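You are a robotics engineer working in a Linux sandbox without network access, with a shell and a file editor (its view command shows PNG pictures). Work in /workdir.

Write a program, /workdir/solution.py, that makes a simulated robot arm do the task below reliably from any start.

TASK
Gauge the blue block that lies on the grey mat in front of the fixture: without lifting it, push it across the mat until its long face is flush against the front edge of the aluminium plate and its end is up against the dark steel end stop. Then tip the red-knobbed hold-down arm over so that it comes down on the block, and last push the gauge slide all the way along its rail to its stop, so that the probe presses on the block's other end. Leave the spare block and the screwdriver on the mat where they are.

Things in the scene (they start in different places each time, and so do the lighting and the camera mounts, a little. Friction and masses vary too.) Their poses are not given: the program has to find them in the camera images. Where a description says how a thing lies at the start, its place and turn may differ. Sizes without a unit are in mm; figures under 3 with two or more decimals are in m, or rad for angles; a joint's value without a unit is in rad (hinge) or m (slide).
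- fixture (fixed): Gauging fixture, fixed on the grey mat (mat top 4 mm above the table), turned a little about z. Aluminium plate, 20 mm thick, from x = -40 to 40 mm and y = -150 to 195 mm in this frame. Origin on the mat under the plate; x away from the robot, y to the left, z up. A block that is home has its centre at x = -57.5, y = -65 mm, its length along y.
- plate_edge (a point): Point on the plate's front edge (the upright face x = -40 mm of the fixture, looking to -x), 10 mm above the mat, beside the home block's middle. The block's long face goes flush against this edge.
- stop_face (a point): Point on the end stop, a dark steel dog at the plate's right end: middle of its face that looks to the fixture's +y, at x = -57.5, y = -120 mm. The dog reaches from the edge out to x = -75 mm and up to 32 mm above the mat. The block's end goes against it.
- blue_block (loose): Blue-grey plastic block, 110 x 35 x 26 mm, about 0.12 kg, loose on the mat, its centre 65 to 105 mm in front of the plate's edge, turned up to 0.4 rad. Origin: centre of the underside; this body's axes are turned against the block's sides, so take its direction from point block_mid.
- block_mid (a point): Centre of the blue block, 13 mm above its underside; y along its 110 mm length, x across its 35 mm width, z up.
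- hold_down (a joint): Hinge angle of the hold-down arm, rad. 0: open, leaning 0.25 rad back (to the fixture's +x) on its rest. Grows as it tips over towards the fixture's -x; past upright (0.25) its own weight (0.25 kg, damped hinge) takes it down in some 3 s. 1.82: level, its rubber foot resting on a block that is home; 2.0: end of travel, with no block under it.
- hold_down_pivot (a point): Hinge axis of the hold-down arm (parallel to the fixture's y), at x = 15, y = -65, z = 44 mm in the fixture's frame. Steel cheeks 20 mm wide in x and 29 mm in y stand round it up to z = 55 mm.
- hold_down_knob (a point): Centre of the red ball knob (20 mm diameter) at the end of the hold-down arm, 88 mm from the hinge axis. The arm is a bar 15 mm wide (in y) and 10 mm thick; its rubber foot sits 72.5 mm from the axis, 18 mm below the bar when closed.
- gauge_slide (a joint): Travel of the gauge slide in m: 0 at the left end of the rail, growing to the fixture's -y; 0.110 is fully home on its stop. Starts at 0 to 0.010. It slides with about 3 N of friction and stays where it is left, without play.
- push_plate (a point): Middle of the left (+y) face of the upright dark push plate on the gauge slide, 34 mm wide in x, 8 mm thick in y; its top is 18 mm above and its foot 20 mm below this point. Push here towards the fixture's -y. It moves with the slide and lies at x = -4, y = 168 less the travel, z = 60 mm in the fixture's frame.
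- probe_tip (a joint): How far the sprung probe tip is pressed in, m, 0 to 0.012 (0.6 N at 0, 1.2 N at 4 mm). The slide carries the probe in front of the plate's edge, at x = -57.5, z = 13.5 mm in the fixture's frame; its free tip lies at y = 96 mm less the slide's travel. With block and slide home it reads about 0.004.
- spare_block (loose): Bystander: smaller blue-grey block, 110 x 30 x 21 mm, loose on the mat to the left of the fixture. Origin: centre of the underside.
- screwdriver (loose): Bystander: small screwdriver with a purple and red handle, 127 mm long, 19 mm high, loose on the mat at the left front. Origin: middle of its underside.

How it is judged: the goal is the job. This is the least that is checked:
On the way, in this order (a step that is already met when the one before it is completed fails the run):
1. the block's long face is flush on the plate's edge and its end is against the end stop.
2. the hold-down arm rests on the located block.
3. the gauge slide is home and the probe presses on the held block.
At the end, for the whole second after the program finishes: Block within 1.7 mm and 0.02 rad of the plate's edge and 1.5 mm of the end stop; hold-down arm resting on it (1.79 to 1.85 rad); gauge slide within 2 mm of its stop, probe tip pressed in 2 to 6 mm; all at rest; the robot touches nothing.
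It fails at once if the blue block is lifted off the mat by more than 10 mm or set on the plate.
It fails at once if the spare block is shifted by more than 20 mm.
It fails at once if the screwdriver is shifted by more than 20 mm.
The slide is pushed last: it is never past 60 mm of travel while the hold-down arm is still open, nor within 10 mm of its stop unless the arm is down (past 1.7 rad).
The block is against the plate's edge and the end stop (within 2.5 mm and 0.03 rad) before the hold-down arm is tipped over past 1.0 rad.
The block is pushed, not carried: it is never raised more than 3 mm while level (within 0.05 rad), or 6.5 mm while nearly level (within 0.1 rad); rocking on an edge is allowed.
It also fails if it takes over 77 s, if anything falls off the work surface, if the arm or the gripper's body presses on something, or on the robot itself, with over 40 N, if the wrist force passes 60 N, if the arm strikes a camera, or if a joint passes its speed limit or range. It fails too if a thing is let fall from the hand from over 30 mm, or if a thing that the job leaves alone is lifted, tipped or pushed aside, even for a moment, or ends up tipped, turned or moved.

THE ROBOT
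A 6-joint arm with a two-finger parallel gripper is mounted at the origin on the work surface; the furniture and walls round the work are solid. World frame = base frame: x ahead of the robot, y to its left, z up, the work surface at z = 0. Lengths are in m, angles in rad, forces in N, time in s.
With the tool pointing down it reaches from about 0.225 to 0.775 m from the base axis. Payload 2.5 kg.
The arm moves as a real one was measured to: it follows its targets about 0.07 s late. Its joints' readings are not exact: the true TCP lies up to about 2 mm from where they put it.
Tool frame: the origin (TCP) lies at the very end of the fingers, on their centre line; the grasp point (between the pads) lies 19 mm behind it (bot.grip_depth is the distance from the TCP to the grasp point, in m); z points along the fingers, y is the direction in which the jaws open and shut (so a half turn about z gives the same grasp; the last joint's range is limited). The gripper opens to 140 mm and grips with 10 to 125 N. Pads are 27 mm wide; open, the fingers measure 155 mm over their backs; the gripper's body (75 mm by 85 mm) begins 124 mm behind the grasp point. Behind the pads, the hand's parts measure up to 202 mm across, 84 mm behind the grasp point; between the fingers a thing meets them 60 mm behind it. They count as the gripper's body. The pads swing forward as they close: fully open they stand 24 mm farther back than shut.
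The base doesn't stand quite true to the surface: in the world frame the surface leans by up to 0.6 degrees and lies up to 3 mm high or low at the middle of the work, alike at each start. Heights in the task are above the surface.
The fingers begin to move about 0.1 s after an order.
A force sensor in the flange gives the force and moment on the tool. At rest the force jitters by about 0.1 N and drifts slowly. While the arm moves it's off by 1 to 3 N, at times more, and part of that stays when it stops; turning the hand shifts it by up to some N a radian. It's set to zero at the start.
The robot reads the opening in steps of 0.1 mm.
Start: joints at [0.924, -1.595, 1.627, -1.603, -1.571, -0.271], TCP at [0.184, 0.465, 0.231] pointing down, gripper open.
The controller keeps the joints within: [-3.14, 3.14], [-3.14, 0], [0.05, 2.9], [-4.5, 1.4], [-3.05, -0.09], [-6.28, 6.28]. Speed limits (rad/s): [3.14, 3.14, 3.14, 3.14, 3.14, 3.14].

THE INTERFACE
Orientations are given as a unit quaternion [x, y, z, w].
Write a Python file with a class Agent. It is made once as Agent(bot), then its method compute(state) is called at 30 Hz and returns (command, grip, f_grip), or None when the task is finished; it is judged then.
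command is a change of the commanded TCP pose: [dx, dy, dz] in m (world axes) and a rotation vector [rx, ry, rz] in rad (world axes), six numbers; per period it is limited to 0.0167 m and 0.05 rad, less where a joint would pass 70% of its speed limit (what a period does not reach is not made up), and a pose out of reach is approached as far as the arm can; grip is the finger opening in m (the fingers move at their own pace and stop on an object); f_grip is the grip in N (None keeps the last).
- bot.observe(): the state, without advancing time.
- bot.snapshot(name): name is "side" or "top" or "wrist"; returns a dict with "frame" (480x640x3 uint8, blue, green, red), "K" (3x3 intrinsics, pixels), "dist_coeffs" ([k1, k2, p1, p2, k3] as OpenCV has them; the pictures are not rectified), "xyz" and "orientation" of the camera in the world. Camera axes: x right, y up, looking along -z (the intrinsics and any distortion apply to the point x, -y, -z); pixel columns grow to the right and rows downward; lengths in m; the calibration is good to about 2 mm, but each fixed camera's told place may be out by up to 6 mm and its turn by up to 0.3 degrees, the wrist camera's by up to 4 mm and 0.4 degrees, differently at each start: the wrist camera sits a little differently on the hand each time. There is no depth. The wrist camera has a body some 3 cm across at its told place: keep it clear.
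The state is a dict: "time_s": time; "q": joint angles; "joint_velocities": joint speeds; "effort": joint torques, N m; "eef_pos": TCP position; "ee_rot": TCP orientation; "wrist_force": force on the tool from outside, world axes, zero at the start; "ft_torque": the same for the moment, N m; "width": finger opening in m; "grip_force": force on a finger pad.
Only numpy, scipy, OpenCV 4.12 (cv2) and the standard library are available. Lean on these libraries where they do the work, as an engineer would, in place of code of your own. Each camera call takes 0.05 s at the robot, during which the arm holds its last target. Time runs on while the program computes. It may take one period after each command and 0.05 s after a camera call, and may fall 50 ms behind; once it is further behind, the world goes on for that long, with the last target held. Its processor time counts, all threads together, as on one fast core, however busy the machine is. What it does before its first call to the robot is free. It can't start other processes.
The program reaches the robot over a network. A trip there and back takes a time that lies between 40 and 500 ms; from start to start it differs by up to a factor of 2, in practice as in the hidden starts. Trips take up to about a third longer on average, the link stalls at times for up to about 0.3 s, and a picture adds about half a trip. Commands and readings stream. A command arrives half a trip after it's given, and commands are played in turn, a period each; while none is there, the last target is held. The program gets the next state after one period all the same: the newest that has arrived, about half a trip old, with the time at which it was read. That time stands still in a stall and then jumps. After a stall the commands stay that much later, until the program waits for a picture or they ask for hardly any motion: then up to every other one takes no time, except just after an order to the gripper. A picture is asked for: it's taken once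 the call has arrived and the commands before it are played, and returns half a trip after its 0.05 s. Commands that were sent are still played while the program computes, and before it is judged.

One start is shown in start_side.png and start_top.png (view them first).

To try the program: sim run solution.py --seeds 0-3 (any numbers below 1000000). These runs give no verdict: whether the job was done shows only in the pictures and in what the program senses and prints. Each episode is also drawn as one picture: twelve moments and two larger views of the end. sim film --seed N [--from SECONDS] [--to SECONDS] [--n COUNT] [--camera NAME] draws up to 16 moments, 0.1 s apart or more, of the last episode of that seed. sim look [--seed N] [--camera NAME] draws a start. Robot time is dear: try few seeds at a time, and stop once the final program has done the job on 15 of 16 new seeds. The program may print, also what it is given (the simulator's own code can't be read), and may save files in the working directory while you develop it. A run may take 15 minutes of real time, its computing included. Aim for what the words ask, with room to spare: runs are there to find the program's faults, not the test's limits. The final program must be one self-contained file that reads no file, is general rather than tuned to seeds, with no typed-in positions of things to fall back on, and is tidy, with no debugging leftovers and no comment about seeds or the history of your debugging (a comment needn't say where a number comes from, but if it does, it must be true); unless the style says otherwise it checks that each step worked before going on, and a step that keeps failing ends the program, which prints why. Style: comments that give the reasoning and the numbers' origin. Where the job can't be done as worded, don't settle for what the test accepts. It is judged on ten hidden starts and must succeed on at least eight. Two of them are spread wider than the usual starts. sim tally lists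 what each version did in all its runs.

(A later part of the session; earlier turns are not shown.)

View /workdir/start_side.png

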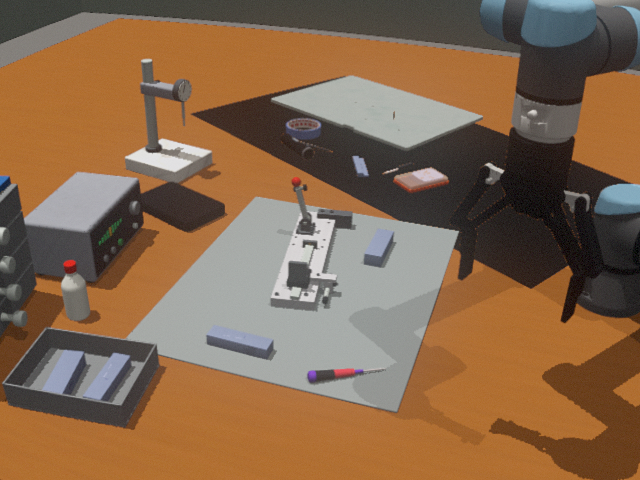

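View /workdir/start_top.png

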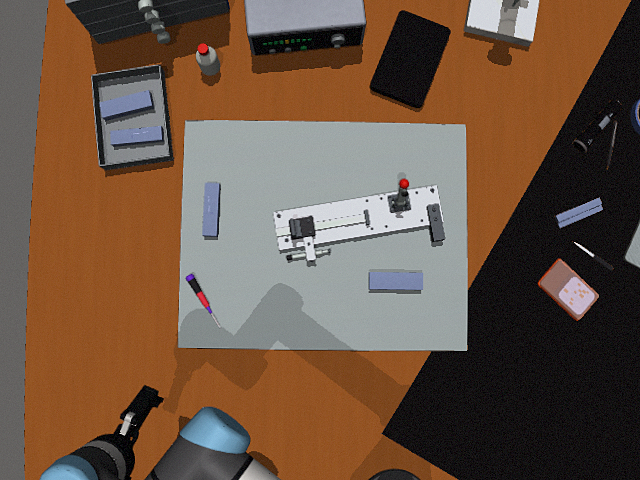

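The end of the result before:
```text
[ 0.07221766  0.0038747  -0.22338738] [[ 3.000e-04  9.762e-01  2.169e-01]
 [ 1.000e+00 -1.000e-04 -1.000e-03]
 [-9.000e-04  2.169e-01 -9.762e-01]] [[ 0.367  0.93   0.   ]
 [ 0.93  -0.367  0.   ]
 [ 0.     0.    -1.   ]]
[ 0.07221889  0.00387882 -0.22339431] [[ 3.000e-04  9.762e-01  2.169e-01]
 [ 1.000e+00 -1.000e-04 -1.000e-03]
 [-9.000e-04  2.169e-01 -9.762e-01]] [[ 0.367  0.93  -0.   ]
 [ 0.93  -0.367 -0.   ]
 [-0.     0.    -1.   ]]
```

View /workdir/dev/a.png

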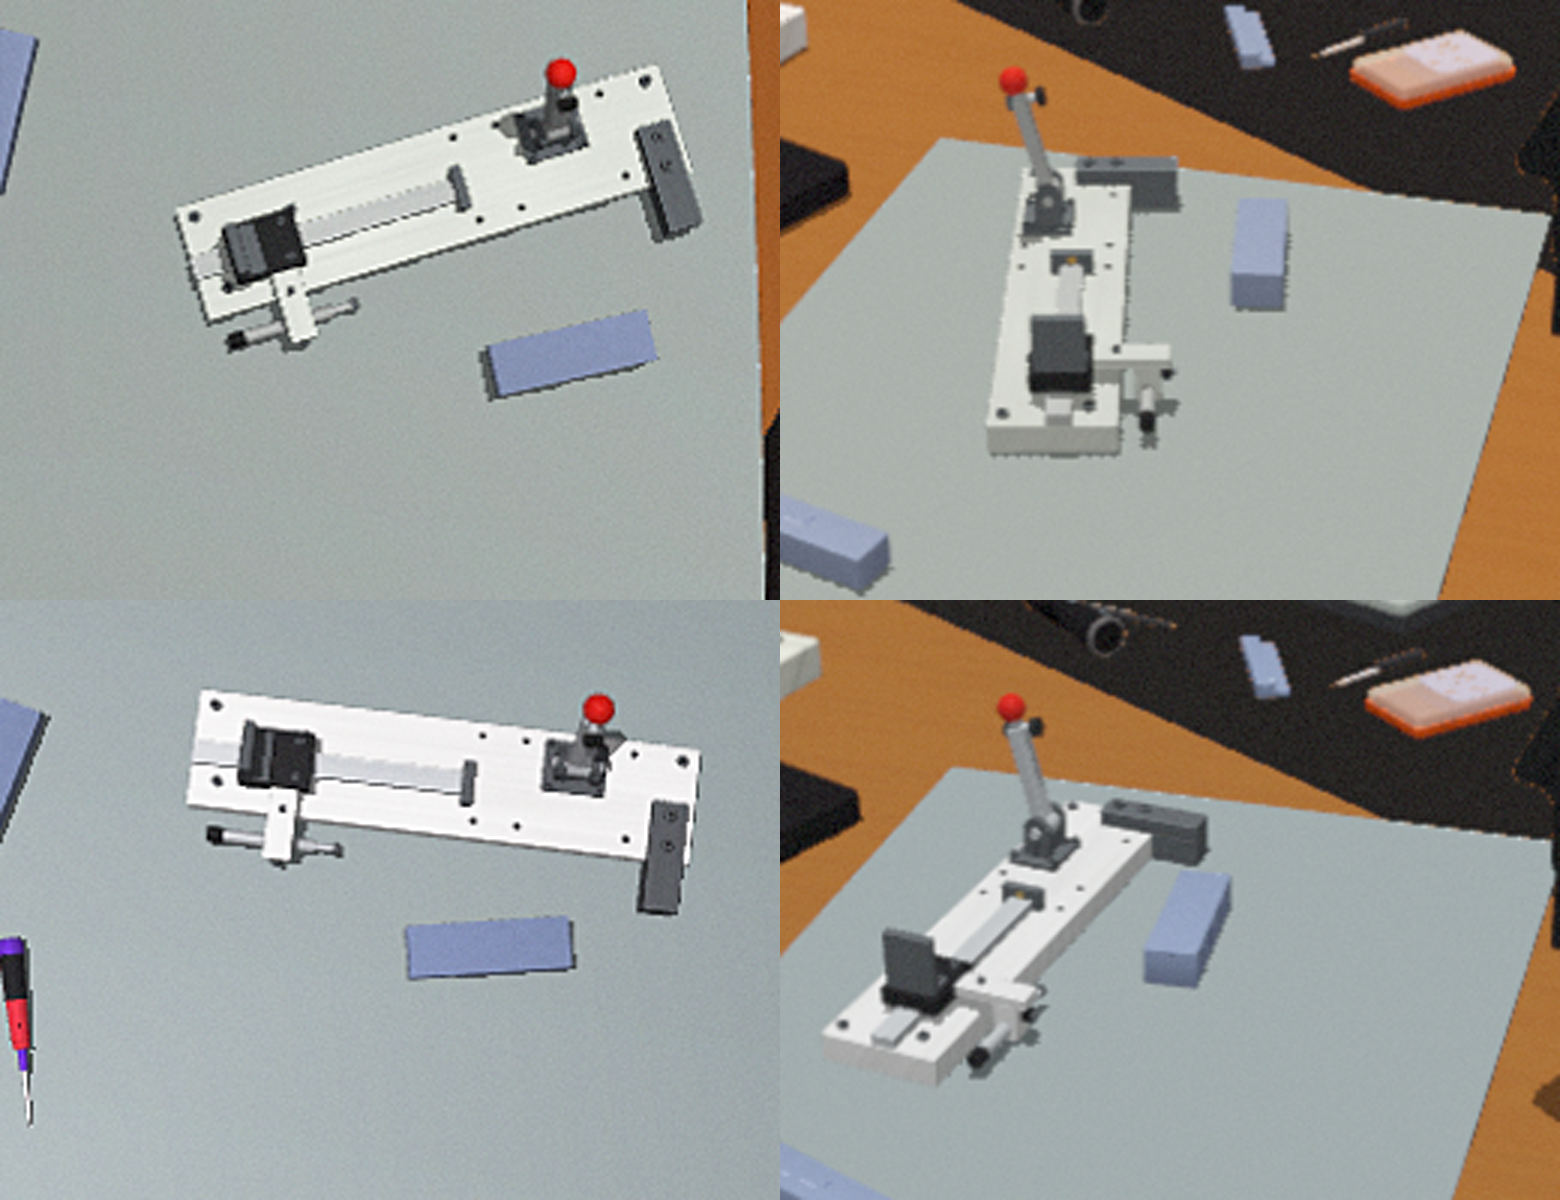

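```bash
cd /workdir; for s in 2 3 4 5 6 7 8 9 10 11 12 13; do sim look --seed $s --camera top; done; python3 - <<'E'
import cv2,numpy as np
ims=[cv2.imread(f'/workdir/pics/look_{i}.png') for i in range(2,14)]
print(ims[0].shape)
ims=[i[60:420,120:560] for i in ims]
cv2.imwrite('/workdir/dev/a.png',np.vstack([np.hstack(ims[i:i+4]) for i in (0,4,8)]))
E
sim tally
```

View /workdir/dev/a.png

```text
picture: /workdir/pics/look_2.png
picture: /workdir/pics/look_3.png
picture: /workdir/pics/look_4.png
picture: /workdir/pics/look_5.png
picture: /workdir/pics/look_6.png
picture: /workdir/pics/look_7.png
picture: /workdir/pics/look_8.png
picture: /workdir/pics/look_9.png
picture: /workdir/pics/look_10.png
picture: /workdir/pics/look_11.png
picture: /workdir/pics/look_12.png
picture: /workdir/pics/look_13.png
(480, 640, 3)
version 1, dev/probe0.py: 2 runs, on seeds 0-1; peak wrist force 0 N, highest fall 0 mm, largest shift of a thing to be left alone 0 mm
The program as it stands hasn't run.
```

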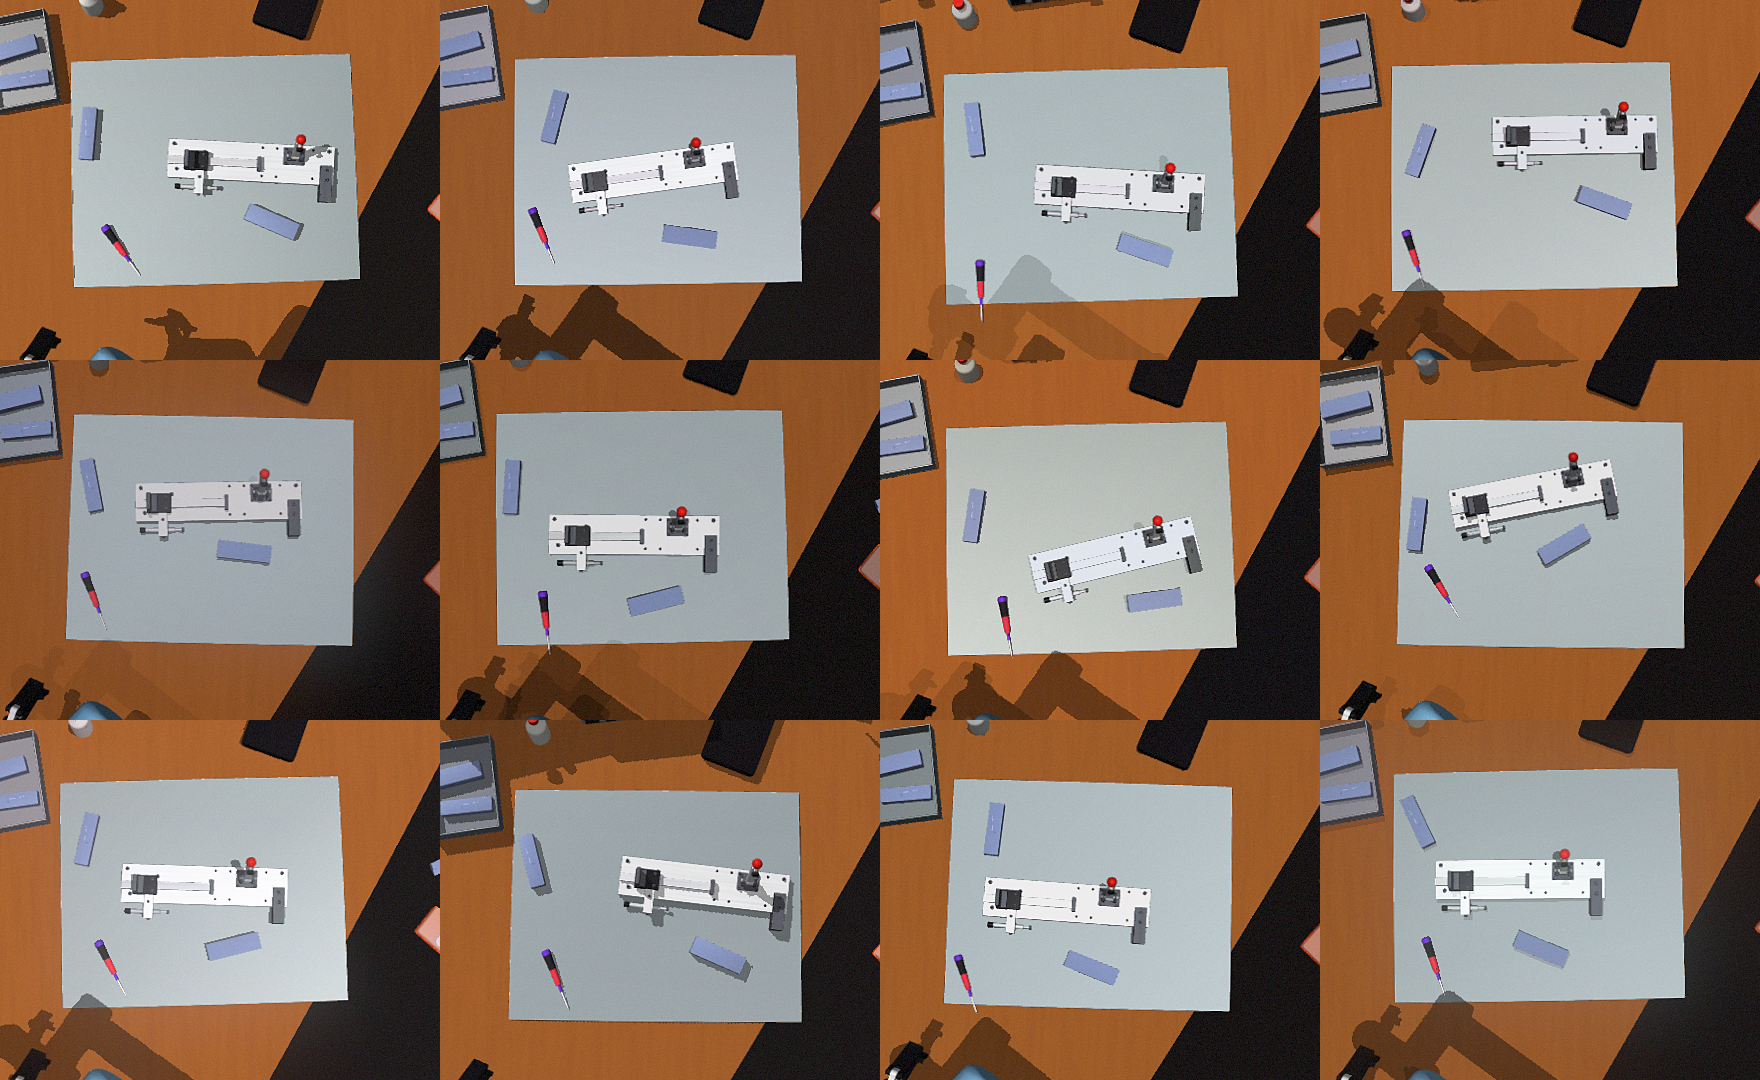

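```bash
cd /workdir; cat > dev/lib.py <<'E'
import numpy as np, cv2
from scipy.spatial.transform import Rotation as Rot
MAT=0.004
class View:
    def __init__(s,shot):
        s.img=shot['frame']; s.K=np.array(shot['K'],float); s.d=np.array(shot['dist_coeffs'],float)
        s.pos=np.array(shot['xyz'],float); s.R=Rot.from_quat(shot['orientation']).as_matrix()@np.diag([1,-1,-1.])
    def project(s,P):
        C=(np.reshape(P,(-1,3))-s.pos)@s.R
        return cv2.projectPoints(C,np.zeros(3),np.zeros(3),s.K,s.d)[0].reshape(-1,2)
    def ortho(s,x0,y0,z,res,nx,ny,yaw=0,org=(0,0)):
        X,Y=np.meshgrid(x0+res*np.arange(nx),y0+res*np.arange(ny),indexing='ij')
        c,sn=np.cos(yaw),np.sin(yaw)
        P=np.stack([org[0]+c*X-sn*Y,org[1]+sn*X+c*Y,np.full_like(X,z)],-1)
        uv=s.project(P).astype(np.float32).reshape(nx,ny,2)
        return cv2.remap(s.img,uv,None,cv2.INTER_CUBIC)
def coarse(v):
    res=.003; x0,y0=.2,-.45
    g=cv2.cvtColor(v.ortho(x0,y0,.03,res,230,330),cv2.COLOR_BGR2GRAY).astype(np.float32)
    T=np.full((161,161),150,np.float32)
    def box(xa,xb,ya,yb,val):
        T[80+round(xa/3):80+round(xb/3)+1,80+round(ya/3):80+round(yb/3)+1]=val
    box(-40,40,-150,195,200); box(-75,0,-144,-120,60); box(-22,15,120,168,50); box(-5,35,-85,-45,80)
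    M=np.zeros_like(T); M[80-28:80+22,80-56:80+72]=1
    best=None
    for a in np.arange(-.6,.61,.03):
        A=cv2.getRotationMatrix2D((80,80),np.degrees(a),1)
        t=cv2.warpAffine(T,A,T.shape); m=cv2.warpAffine(M,A,T.shape)
        t=(t-(t*m).sum()/m.sum())*m
        r=cv2.matchTemplate(g,t,cv2.TM_CCORR)
        s1=cv2.matchTemplate(g,m,cv2.TM_CCORR); s2=cv2.matchTemplate(g*g,m,cv2.TM_CCORR)
        r=r/np.sqrt((s2-s1*s1/m.sum()+100*m.sum())*(t*t).sum())
        _,mx,_,l=cv2.minMaxLoc(r)
        if best is None or mx>best[0]: best=(mx,x0+res*(l[1]+80),y0+res*(l[0]+80),a)
    return best
E
cat > dev/t.py <<'E'
import sys,pickle,time; sys.path.insert(0,'dev')
from lib import *
o=[]
for i in range(2):
    d=pickle.load(open(f'dev/p0_{i}.pkl','rb')); v=View(d['top']); t=time.time(); b=coarse(v); print(b,time.time()-t)
    o.append(v.ortho(-.2,-.2,.024,.0005,600,900,b[3],b[1:3])[::-1,::-1])
cv2.imwrite('dev/a.png',np.vstack(o))
for k in range(2,14):
    s=dict(d['top']); s['frame']=cv2.imread(f'pics/look_{k}.png'); print(k,np.round(coarse(View(s)),3))
E
python3 dev/t.py
```

View /workdir/dev/a.png

```text
(0.7388060092926025, 0.62, 0.06, np.float64(0.2700000000000008)) 0.3077380657196045
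(0.5723261833190918, 0.647, 0.069, np.float64(-0.1799999999999996)) 0.2919745445251465
2 [ 0.656  0.593  0.057 -0.03 ]
3 [0.755 0.575 0.144 0.15 ]
4 [ 0.699  0.536  0.087 -0.06 ]
5 [0.65  0.647 0.06  0.   ]
6 [0.73  0.638 0.135 0.03 ]
7 [0.733 0.566 0.18  0.   ]
8 [0.73  0.533 0.102 0.24 ]
9 [0.553 0.647 0.144 0.15 ]
10 [ 0.75   0.587  0.165 -0.03 ]
11 [ 0.729  0.584  0.036 -0.12 ]
12 [ 0.728  0.551  0.198 -0.06 ]
13 [0.78  0.599 0.171 0.03 ]
```

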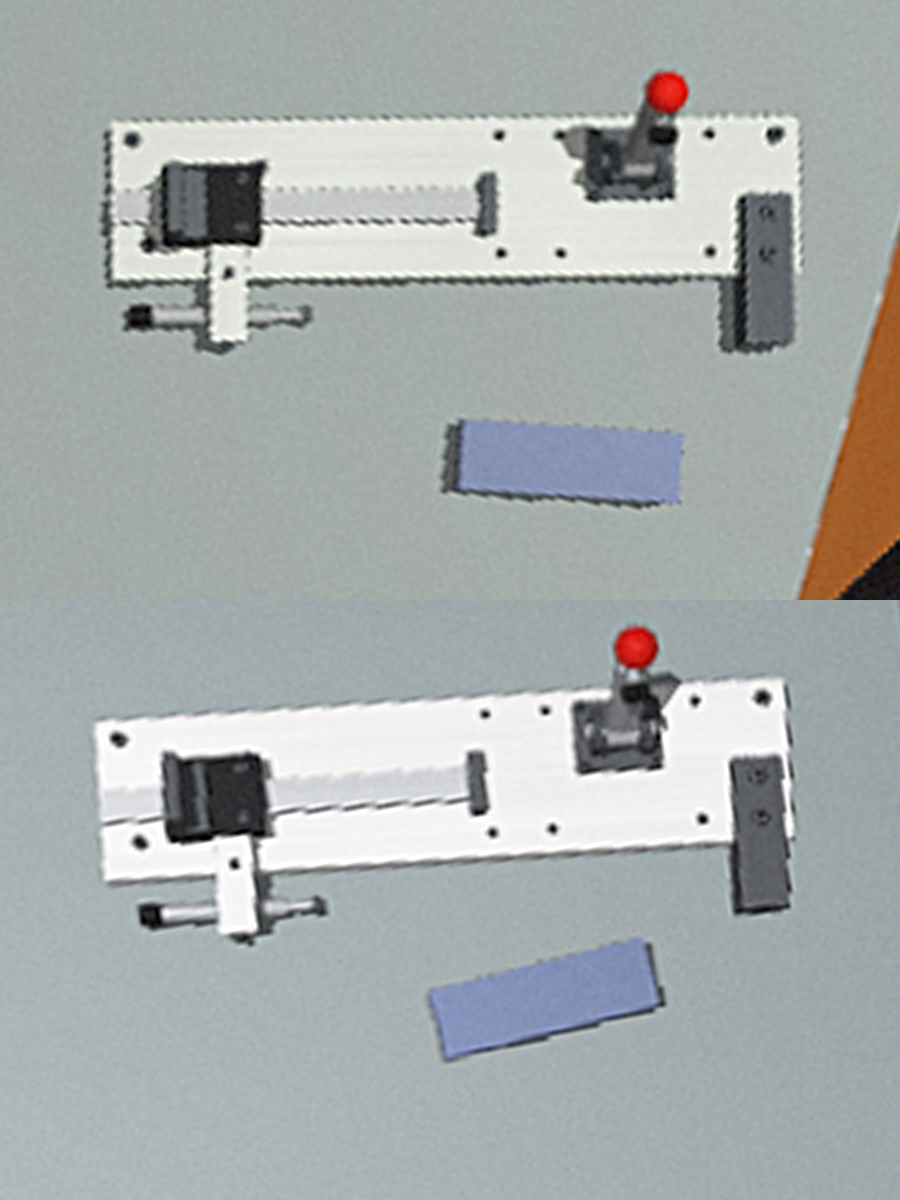

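```bash
cd /workdir; sed -i 's/res,230,330/res,290,330/' dev/lib.py; (cat dev/lib.py; cat <<'E'
import pickle,os
def down(yaw): return Rot.from_euler('z',yaw)*Rot.from_euler('x',np.pi)
class Agent:
    def __init__(s,bot):
        s.bot=bot; s.st=bot.observe(); s.p=s.st['eef_pos'].copy(); s.R=Rot.from_quat(s.st['ee_rot']); s.g=.14; s.log=[]; s.shots=[]
        m=s.R.as_matrix(); s.yaw=np.arctan2(m[1,0],m[0,0]); s.gen=s.run()
    def compute(s,st):
        s.st=st; s.log.append((st,s.p.copy()))
        c=next(s.gen,None)
        if c is None:
            i=len([f for f in os.listdir('/workdir/dev') if f.startswith('p1_')])
            pickle.dump((s.shots,s.log),open(f'/workdir/dev/p1_{i}.pkl','wb')); return None
        return c,s.g,40
    def move(s,p,yaw,v=.3):
        p0,y0=s.p.copy(),s.yaw; n=int(30*max(1.5*np.linalg.norm(p-p0)/v,1.5*abs(yaw-y0)/1.4,.3))+1
        for k in range(1,n+1):
            u=k/n; u=u*u*(3-2*u); q=p0+(p-p0)*u; y=y0+(yaw-y0)*u
            c=np.r_[q-s.p,0,0,y-s.yaw]; s.p=q; s.yaw=y; yield c
    def wait(s,t):
        for _ in range(int(t*30)): yield np.zeros(6)
    def snap(s,n):
        s.shots.append((n,s.bot.snapshot(n),s.p.copy(),s.yaw,s.bot.observe()))
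    def run(s):
        s.snap('top'); b=coarse(View(s.shots[0][1])); print(b)
        a=b[3]; W=lambda x,y,z: np.array([b[1]+np.cos(a)*x-np.sin(a)*y,b[2]+np.sin(a)*x+np.cos(a)*y,z])
        s.g=.07
        yield from s.move(W(-.13,0,.19),a); yield from s.wait(.4); s.snap('wrist')
        s.g=0
        yield from s.move(W(-.13,-.03,.1),a); yield from s.wait(.7); s.snap('wrist'); s.snap('side')
        yield from s.move(W(-.13,0,.19),a)
        yield from s.move(W(.0,0,.19),a+np.pi); yield from s.wait(.4); s.snap('wrist')
        yield from s.move(W(-.13,.25,.19),a+np.pi/2); yield from s.wait(.4); s.snap('side')
E
) > dev/probe1.py; sim run dev/probe1.py --seeds 6; sim run dev/probe1.py --seeds 8; sim run dev/probe1.py --seeds 11
python3 - <<'E'
import pickle,cv2,numpy as np
rows=[]
for i in range(3):
    sh,log=pickle.load(open(f'/workdir/dev/p1_{i}.pkl','rb'))
    rows.append(np.hstack([s[1]['frame'] for s in sh if s[0]=='wrist']))
    for s in sh: print(s[0],(s[4]['eef_pos']-s[2]).round(5),s[4]['wrist_force'].round(2),s[4]['time_s'],s[4]['width'],s[4]['q'].round(2))
cv2.imwrite('/workdir/dev/a.png',np.vstack(rows))
cv2.imwrite('/workdir/dev/b.png',cv2.resize(np.hstack([s[1]['frame'][:400,150:550] for s in sh if s[0]=='side']),None,fx=2.2,fy=2.2,interpolation=cv2.INTER_CUBIC))
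E
```

View /workdir/dev/a.png

View /workdir/dev/b.png

```text
seed 6: ran (13.43 s, 0.36 s of it while the program computed)
  peaks (forces smoothed over 0.04 s; joint_speed as a share of its limit): {'wrist_N': 2.44, 'joint_speed': 0.57}
  printed:
    (0.7402214407920837, 0.617, 0.11100000000000004, np.float64(0.030000000000000582))
seed 6 drawn, picture: /workdir/pics/film_3_6.png
1 run
seed 8: ran (14.16 s, 0.35 s of it while the program computed)
  peaks (forces smoothed over 0.04 s; joint_speed as a share of its limit): {'wrist_N': 3.82, 'joint_speed': 0.58}
  printed:
    (0.7449125051498413, 0.524, 0.07500000000000001, np.float64(0.21000000000000074))
seed 8 drawn, picture: /workdir/pics/film_4_8.png
1 run
seed 11: ran (13.67 s, 0.36 s of it while the program computed)
  peaks (forces smoothed over 0.04 s; joint_speed as a share of its limit): {'wrist_N': 2.24, 'joint_speed': 0.58}
  printed:
    (0.7209177613258362, 0.587, 0.027000000000000024, np.float64(-0.11999999999999955))
seed 11 drawn, picture: /workdir/pics/film_5_11.png
1 run
top [-1.e-05  0.e+00 -0.e+00] [0.03 0.16 0.08] 0.1667 0.139968 [ 0.92 -1.59  1.63 -1.6  -1.57 -0.27]
wrist [-1.e-05 -0.e+00 -1.e-05] [ 3.49 -5.3   0.02] 3.5333 0.069984 [-0.06 -1.59  1.73 -1.71 -1.57 -0.09]
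wrist [-1.e-05  0.e+00  1.e-05] [ 3.05 -5.32  0.05] 4.9917 0.0 [-0.12 -1.55  1.92 -1.95 -1.57 -0.15]
side [-1.e-05  1.e-05  0.e+00] [ 3.07 -5.33 -0.01] 5.2333 0.0 [-0.12 -1.55  1.92 -1.95 -1.57 -0.15]
wrist [-1.e-05  2.e-05 -0.e+00] [-8.51 -6.69  0.  ] 9.7417 0.0 [-0.04 -1.28  1.37 -1.66 -1.57 -3.21]
side [-1.e-05 -0.e+00  0.e+00] [-2.76 -0.17  0.48] 12.0667 0.0 [ 0.41 -1.35  1.46 -1.68 -1.57 -1.19]
top [ 0. -0.  0.] [-0.07  0.1   0.19] 0.2583 0.139968 [ 0.92 -1.59  1.63 -1.6  -1.57 -0.27]
wrist [ 1.e-05 -1.e-05 -1.e-05] [-3.4   7.21 -0.12] 3.7667 0.069984 [-0.22 -1.84  1.94 -1.67 -1.57 -0.43]
wrist [-0.e+00 -1.e-05 -1.e-05] [-3.67  7.6   0.66] 5.3083 0.0 [-0.29 -1.78  2.13 -1.92 -1.57 -0.5 ]
side [ 0.e+00 -1.e-05 -0.e+00] [-3.72  7.33  0.62] 5.6667 0.0 [-0.29 -1.78  2.13 -1.92 -1.57 -0.5 ]
wrist [ 0.e+00 -1.e-05 -0.e+00] [11.8   6.44  0.5 ] 10.2833 0.0 [-0.11 -1.51  1.65 -1.71 -1.57 -3.47]
side [-0.e+00 -1.e-05 -1.e-05] [ 4.78 -1.33  0.03] 12.7583 0.0 [ 0.4  -1.71  1.83 -1.7  -1.57 -1.38]
top [ 1.e-05 -1.e-05 -1.e-05] [ 0.03  0.03 -0.03] 0.1833 0.139968 [ 0.92 -1.59  1.63 -1.6  -1.57 -0.27]
wrist [ 1.e-05 -1.e-05 -0.e+00] [-2.39  2.11 -0.07] 3.7333 0.069984 [-0.2  -1.69  1.82 -1.7  -1.57 -0.08]
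wrist [ 0.e+00 -1.e-05 -1.e-05] [-1.65  2.54  1.  ] 5.1917 0.0 [-0.27 -1.64  2.02 -1.94 -1.57 -0.15]
side [-0.e+00 -1.e-05 -1.e-05] [-1.84  2.3   0.94] 5.4333 0.0 [-0.27 -1.64  2.02 -1.94 -1.57 -0.15]
wrist [ 1.e-05 -1.e-05 -1.e-05] [2.17 3.16 0.56] 9.9417 0.0 [-0.18 -1.37  1.49 -1.69 -1.57 -3.21]
side [ 0.e+00 -1.e-05 -1.e-05] [ 1.3  -0.73  0.53] 12.3167 0.0 [ 0.3  -1.42  1.55 -1.7  -1.57 -1.15]
```

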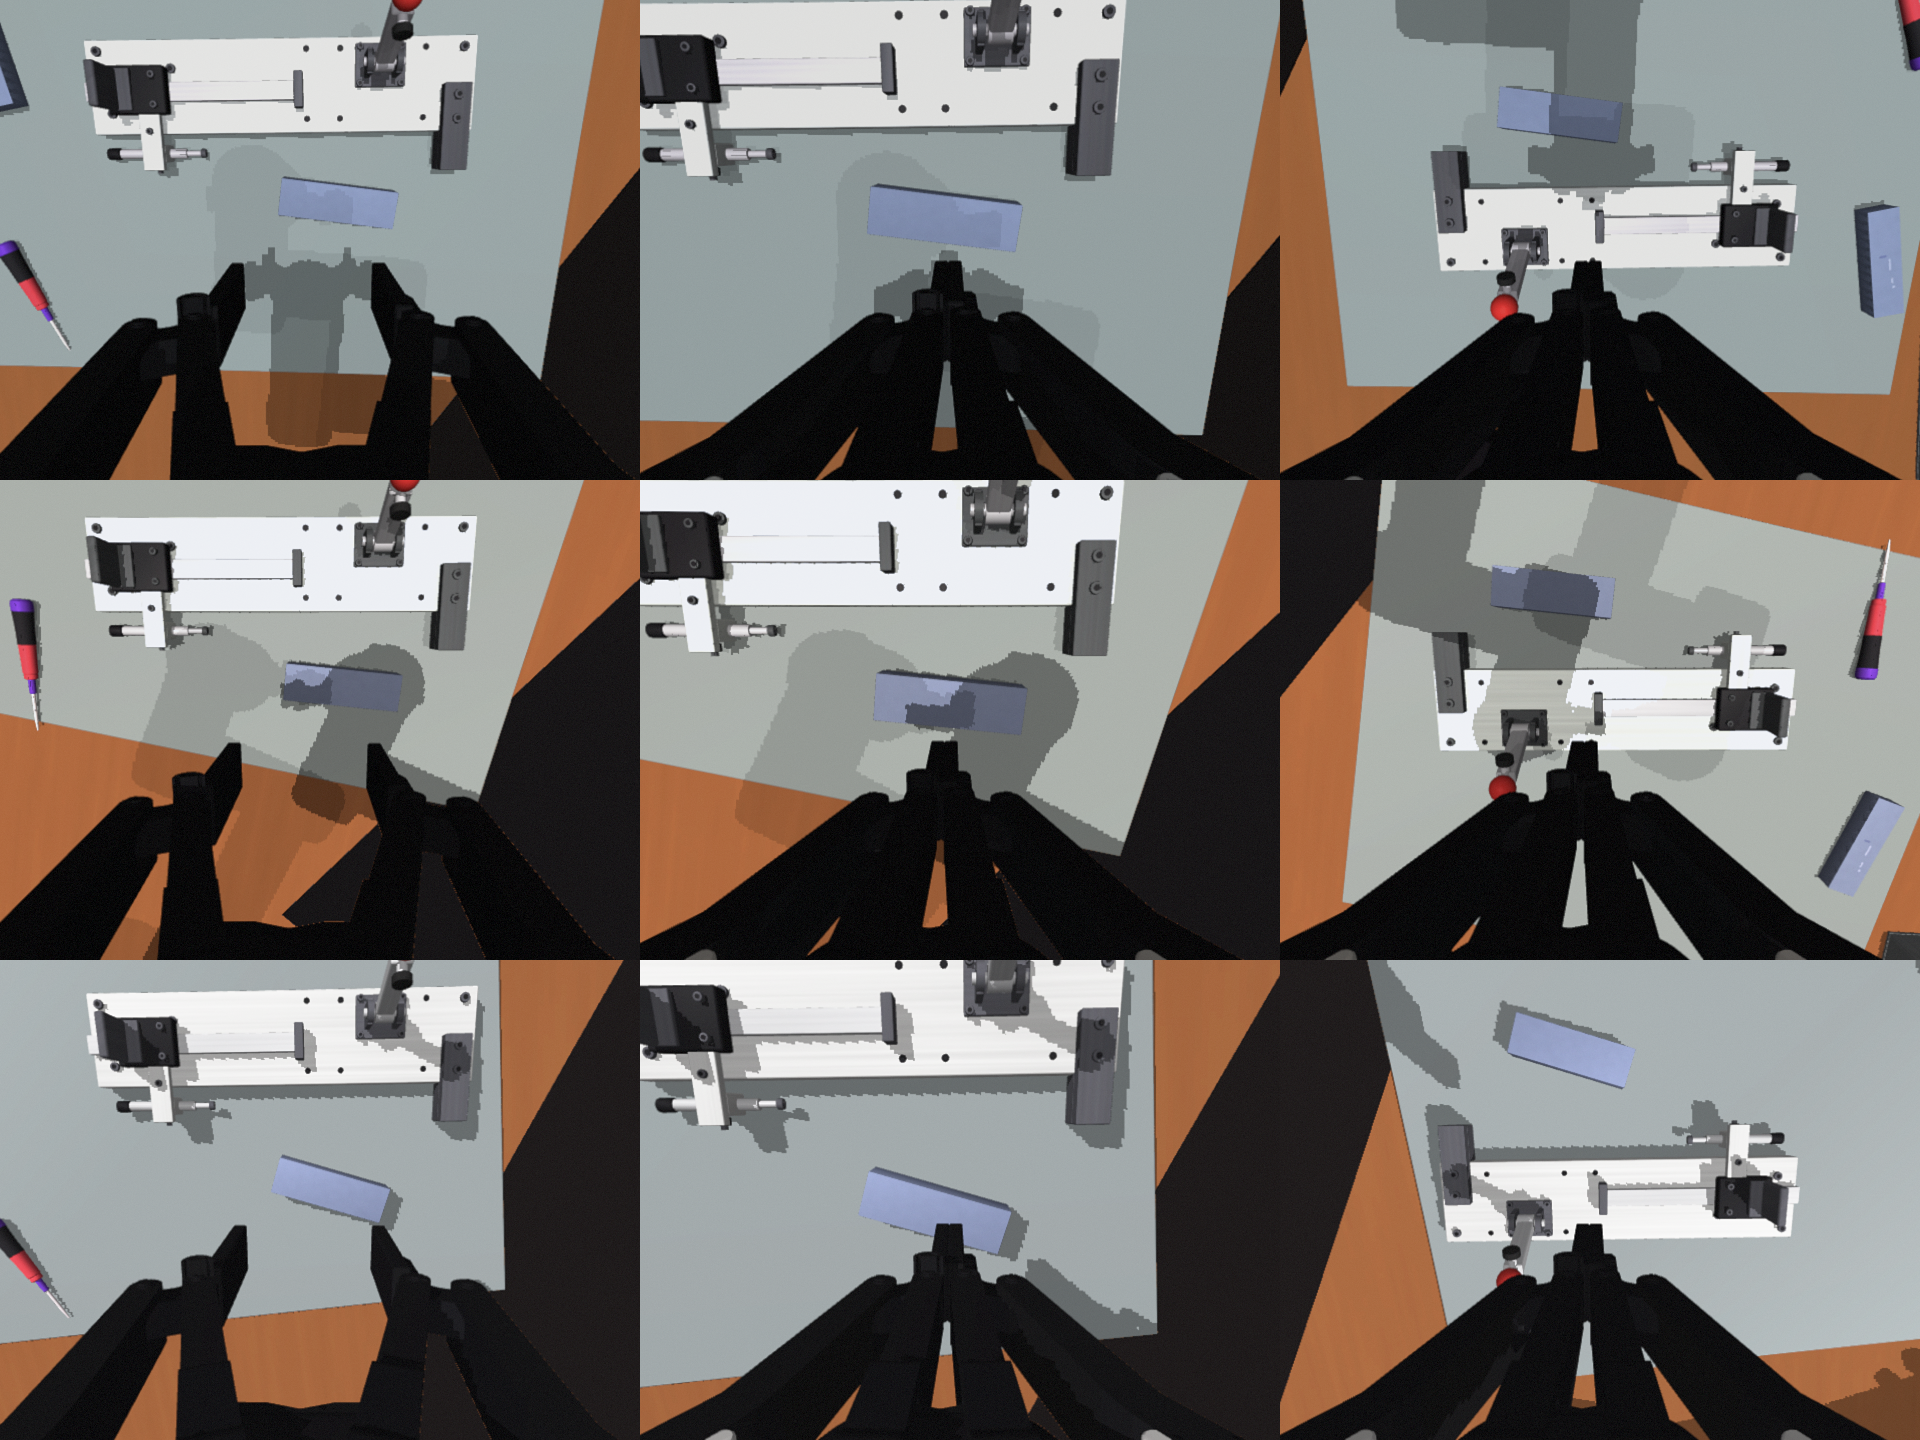

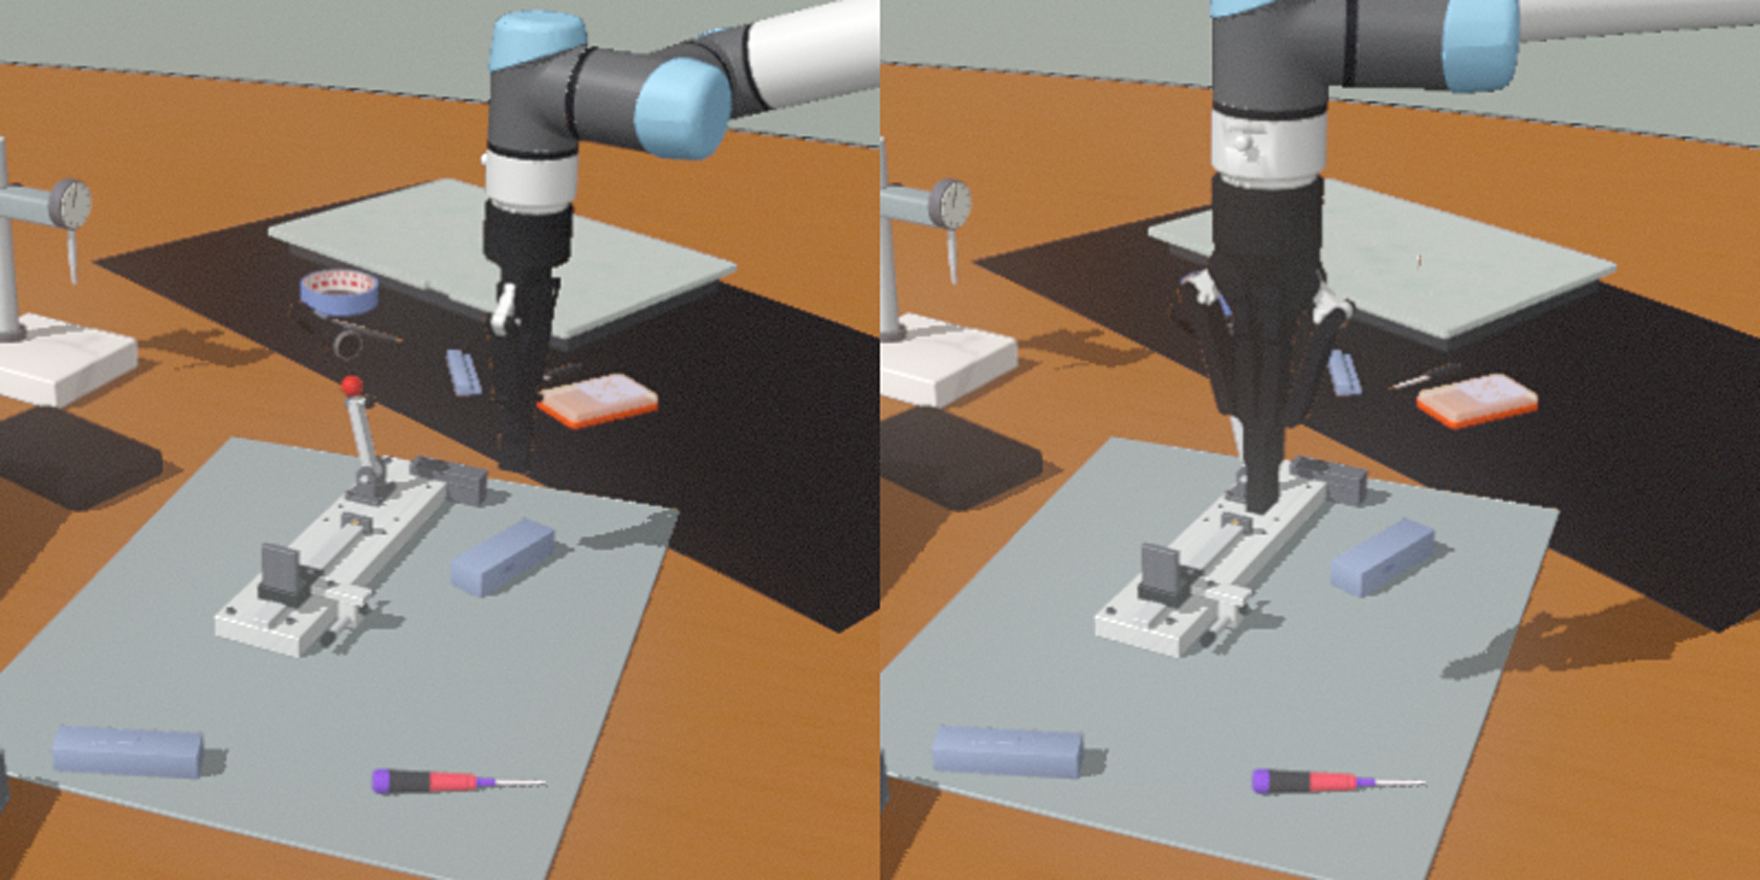

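```bash
cd /workdir; cat > dev/t.py <<'E'
import sys,pickle,time; sys.path.insert(0,'dev')
from lib import *
from scipy.optimize import least_squares
from scipy.ndimage import map_coordinates as mc
o=[]
segs=[((40,-145),(40,-100),(1,0)),((40,-30),(40,190),(1,0)),((-40,-110),(-40,110),(-1,0)),((-40,155),(-40,190),(-1,0)),((5,-150),(38,-150),(0,-1)),((25,195),(38,195),(0,1)),((-38,195),(-28,195),(0,1))]
P=np.vstack([np.linspace(a,b,14) for a,b,n in segs])/1e3; N=np.vstack([[n]*14 for a,b,n in segs])
P=np.c_[P,np.zeros(len(P))];N=np.c_[N,np.zeros(len(P))]
for i in range(3):
  sh,log=pickle.load(open(f'dev/p1_{i}.pkl','rb')); b=coarse(View(sh[0][1]))
  for k in (1,4):
    v=View(sh[k][1]); g=cv2.cvtColor(v.img,cv2.COLOR_BGR2GRAY).astype(float)
    x=np.array([b[1],b[2],.024,b[3]]); T=lambda x,P: Rot.from_euler('z',x[3]).apply(P)+x[:3]
    for w in (.014,.008,.003,.002):
        s=np.linspace(-w,w,61); uv=v.project(T(x,(P[:,None]+s[:,None]*N[:,None]).reshape(-1,3)))
        pr=mc(g,uv.T[::-1],order=3).reshape(len(P),-1); j=np.argmin(np.gradient(pr,axis=1),1)
        q=uv.reshape(len(P),-1,2)[np.arange(len(P)),j]; n=v.project(T(x,P+.001*N))-v.project(T(x,P)); n/=np.linalg.norm(n,axis=1)[:,None]
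        r=least_squares(lambda x:((v.project(T(x,P))-q)*n).sum(1),x,loss='cauchy',f_scale=.5 if w<.005 else 2,x_scale=.001); x=r.x
    print(i,k,x.round(4),np.median(abs(r.fun)).round(2))
    im=v.ortho(-.1,-.17,x[2],.00025,640,1560,x[3],x[:2]); o.append(im[::-1,::-1])
    G=cv2.cvtColor(im,cv2.COLOR_BGR2GRAY); bh=cv2.morphologyEx(G,cv2.MORPH_BLACKHAT,np.ones((51,51),np.uint8))
    n,l,st,c=cv2.connectedComponentsWithStats((bh>90).astype(np.uint8))
    print([(round(-100+c[j,1]/4,1),round(-170+c[j,0]/4,1),round(float(st[j,2]/4))) for j in range(1,n) if 150<st[j,4]<1500 and abs(st[j,2]-st[j,3])<6].__repr__().replace('np.float64',''))
  v=View(sh[2][1]); p=sh[2][2]; R=Rot.from_euler('z',sh[2][3]); print('tip',v.project(p+R.apply([[.0135,.0075,0],[.0135,-.0075,0]])).round(1))
  cv2.imwrite(f'dev/tip{i}.png',cv2.resize(v.img[240:310,270:350],None,fx=6,fy=6,interpolation=cv2.INTER_NEAREST))
cv2.imwrite('dev/a.png',np.vstack([o[0],o[1],np.hstack([cv2.imread(f'dev/tip{i}.png') for i in range(3)]+[np.zeros((420,120,3),np.uint8)])]))
E
python3 dev/t.py
```

View /workdir/dev/a.png

```text
0 1 [0.6165 0.1118 0.0234 0.0437] 0.17
[((-59.7), (131.0), 10), ((-37.4), (145.5), 6), ((-28.2), (-105.2), 6), ((-28.1), (-29.5), 5), ((-28.1), (0.7), 6), ((16.3), (120.9), 8), ((17.1), (-82.4), 8), ((30.6), (185.5), 9), ((31.1), (-139.0), 8), ((31.2), (-29.5), 5), ((31.2), (0.6), 5), ((31.4), (-105.2), 5)]
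0 4 [0.6181 0.1137 0.0233 0.0442] 0.14
[((-36.4), (145.3), 7), ((-27.9), (-105.1), 6), ((-28.0), (-29.3), 5), ((-27.9), (0.9), 5), ((-23.5), (178.2), 8), ((16.4), (120.7), 7), ((18.2), (-82.6), 8), ((30.8), (185.5), 9), ((31.3), (-139.0), 9), ((31.7), (-105.3), 5), ((31.6), (-29.4), 6)]
tip [[292.  257.5]
 [318.5 257.5]]
1 1 [0.5245 0.0764 0.0216 0.2128] 0.14
[((-57.8), (94.1), 6), ((-37.4), (143.7), 7), ((-28.2), (-104.8), 5), ((-28.3), (-29.1), 6), ((-28.2), (1.1), 6), ((15.9), (120.1), 8), ((30.4), (185.3), 9), ((31.0), (-138.7), 9), ((31.0), (1.0), 5), ((31.2), (-104.9), 5), ((31.0), (-29.1), 6)]
1 4 [0.5268 0.0776 0.0221 0.2133] 0.13
[((-57.6), (93.8), 6), ((-36.1), (142.7), 7), ((-27.9), (-105.1), 5), ((-28.0), (-29.5), 5), ((-27.9), (0.4), 6), ((-22.5), (177.9), 9), ((15.5), (118.7), 6), ((31.0), (-138.7), 9), ((31.4), (-105.2), 6), ((31.4), (-29.6), 6)]
tip [[292.  257.5]
 [318.5 257.5]]
2 1 [ 0.5941  0.0261  0.0196 -0.1028] 0.15
[((-37.5), (139.1), 6), ((-28.4), (-105.0), 5), ((-28.4), (-29.2), 6), ((30.7), (-139.5), 9), ((31.3), (-105.2), 5), ((31.1), (-29.3), 6), ((31.0), (0.9), 6), ((55.7), (-75.8), 4), ((57.9), (-81.7), 4)]
2 4 [ 0.6014  0.0323  0.0202 -0.1046] 0.1
[((-36.1), (138.1), 6), ((-28.0), (-105.4), 6), ((-28.0), (-30.1), 6), ((30.6), (-139.6), 9), ((31.3), (-30.2), 6), ((31.4), (-105.5), 6), ((57.6), (-41.0), 6)]
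tip [[292.  257.5]
 [318.5 257.5]]
```

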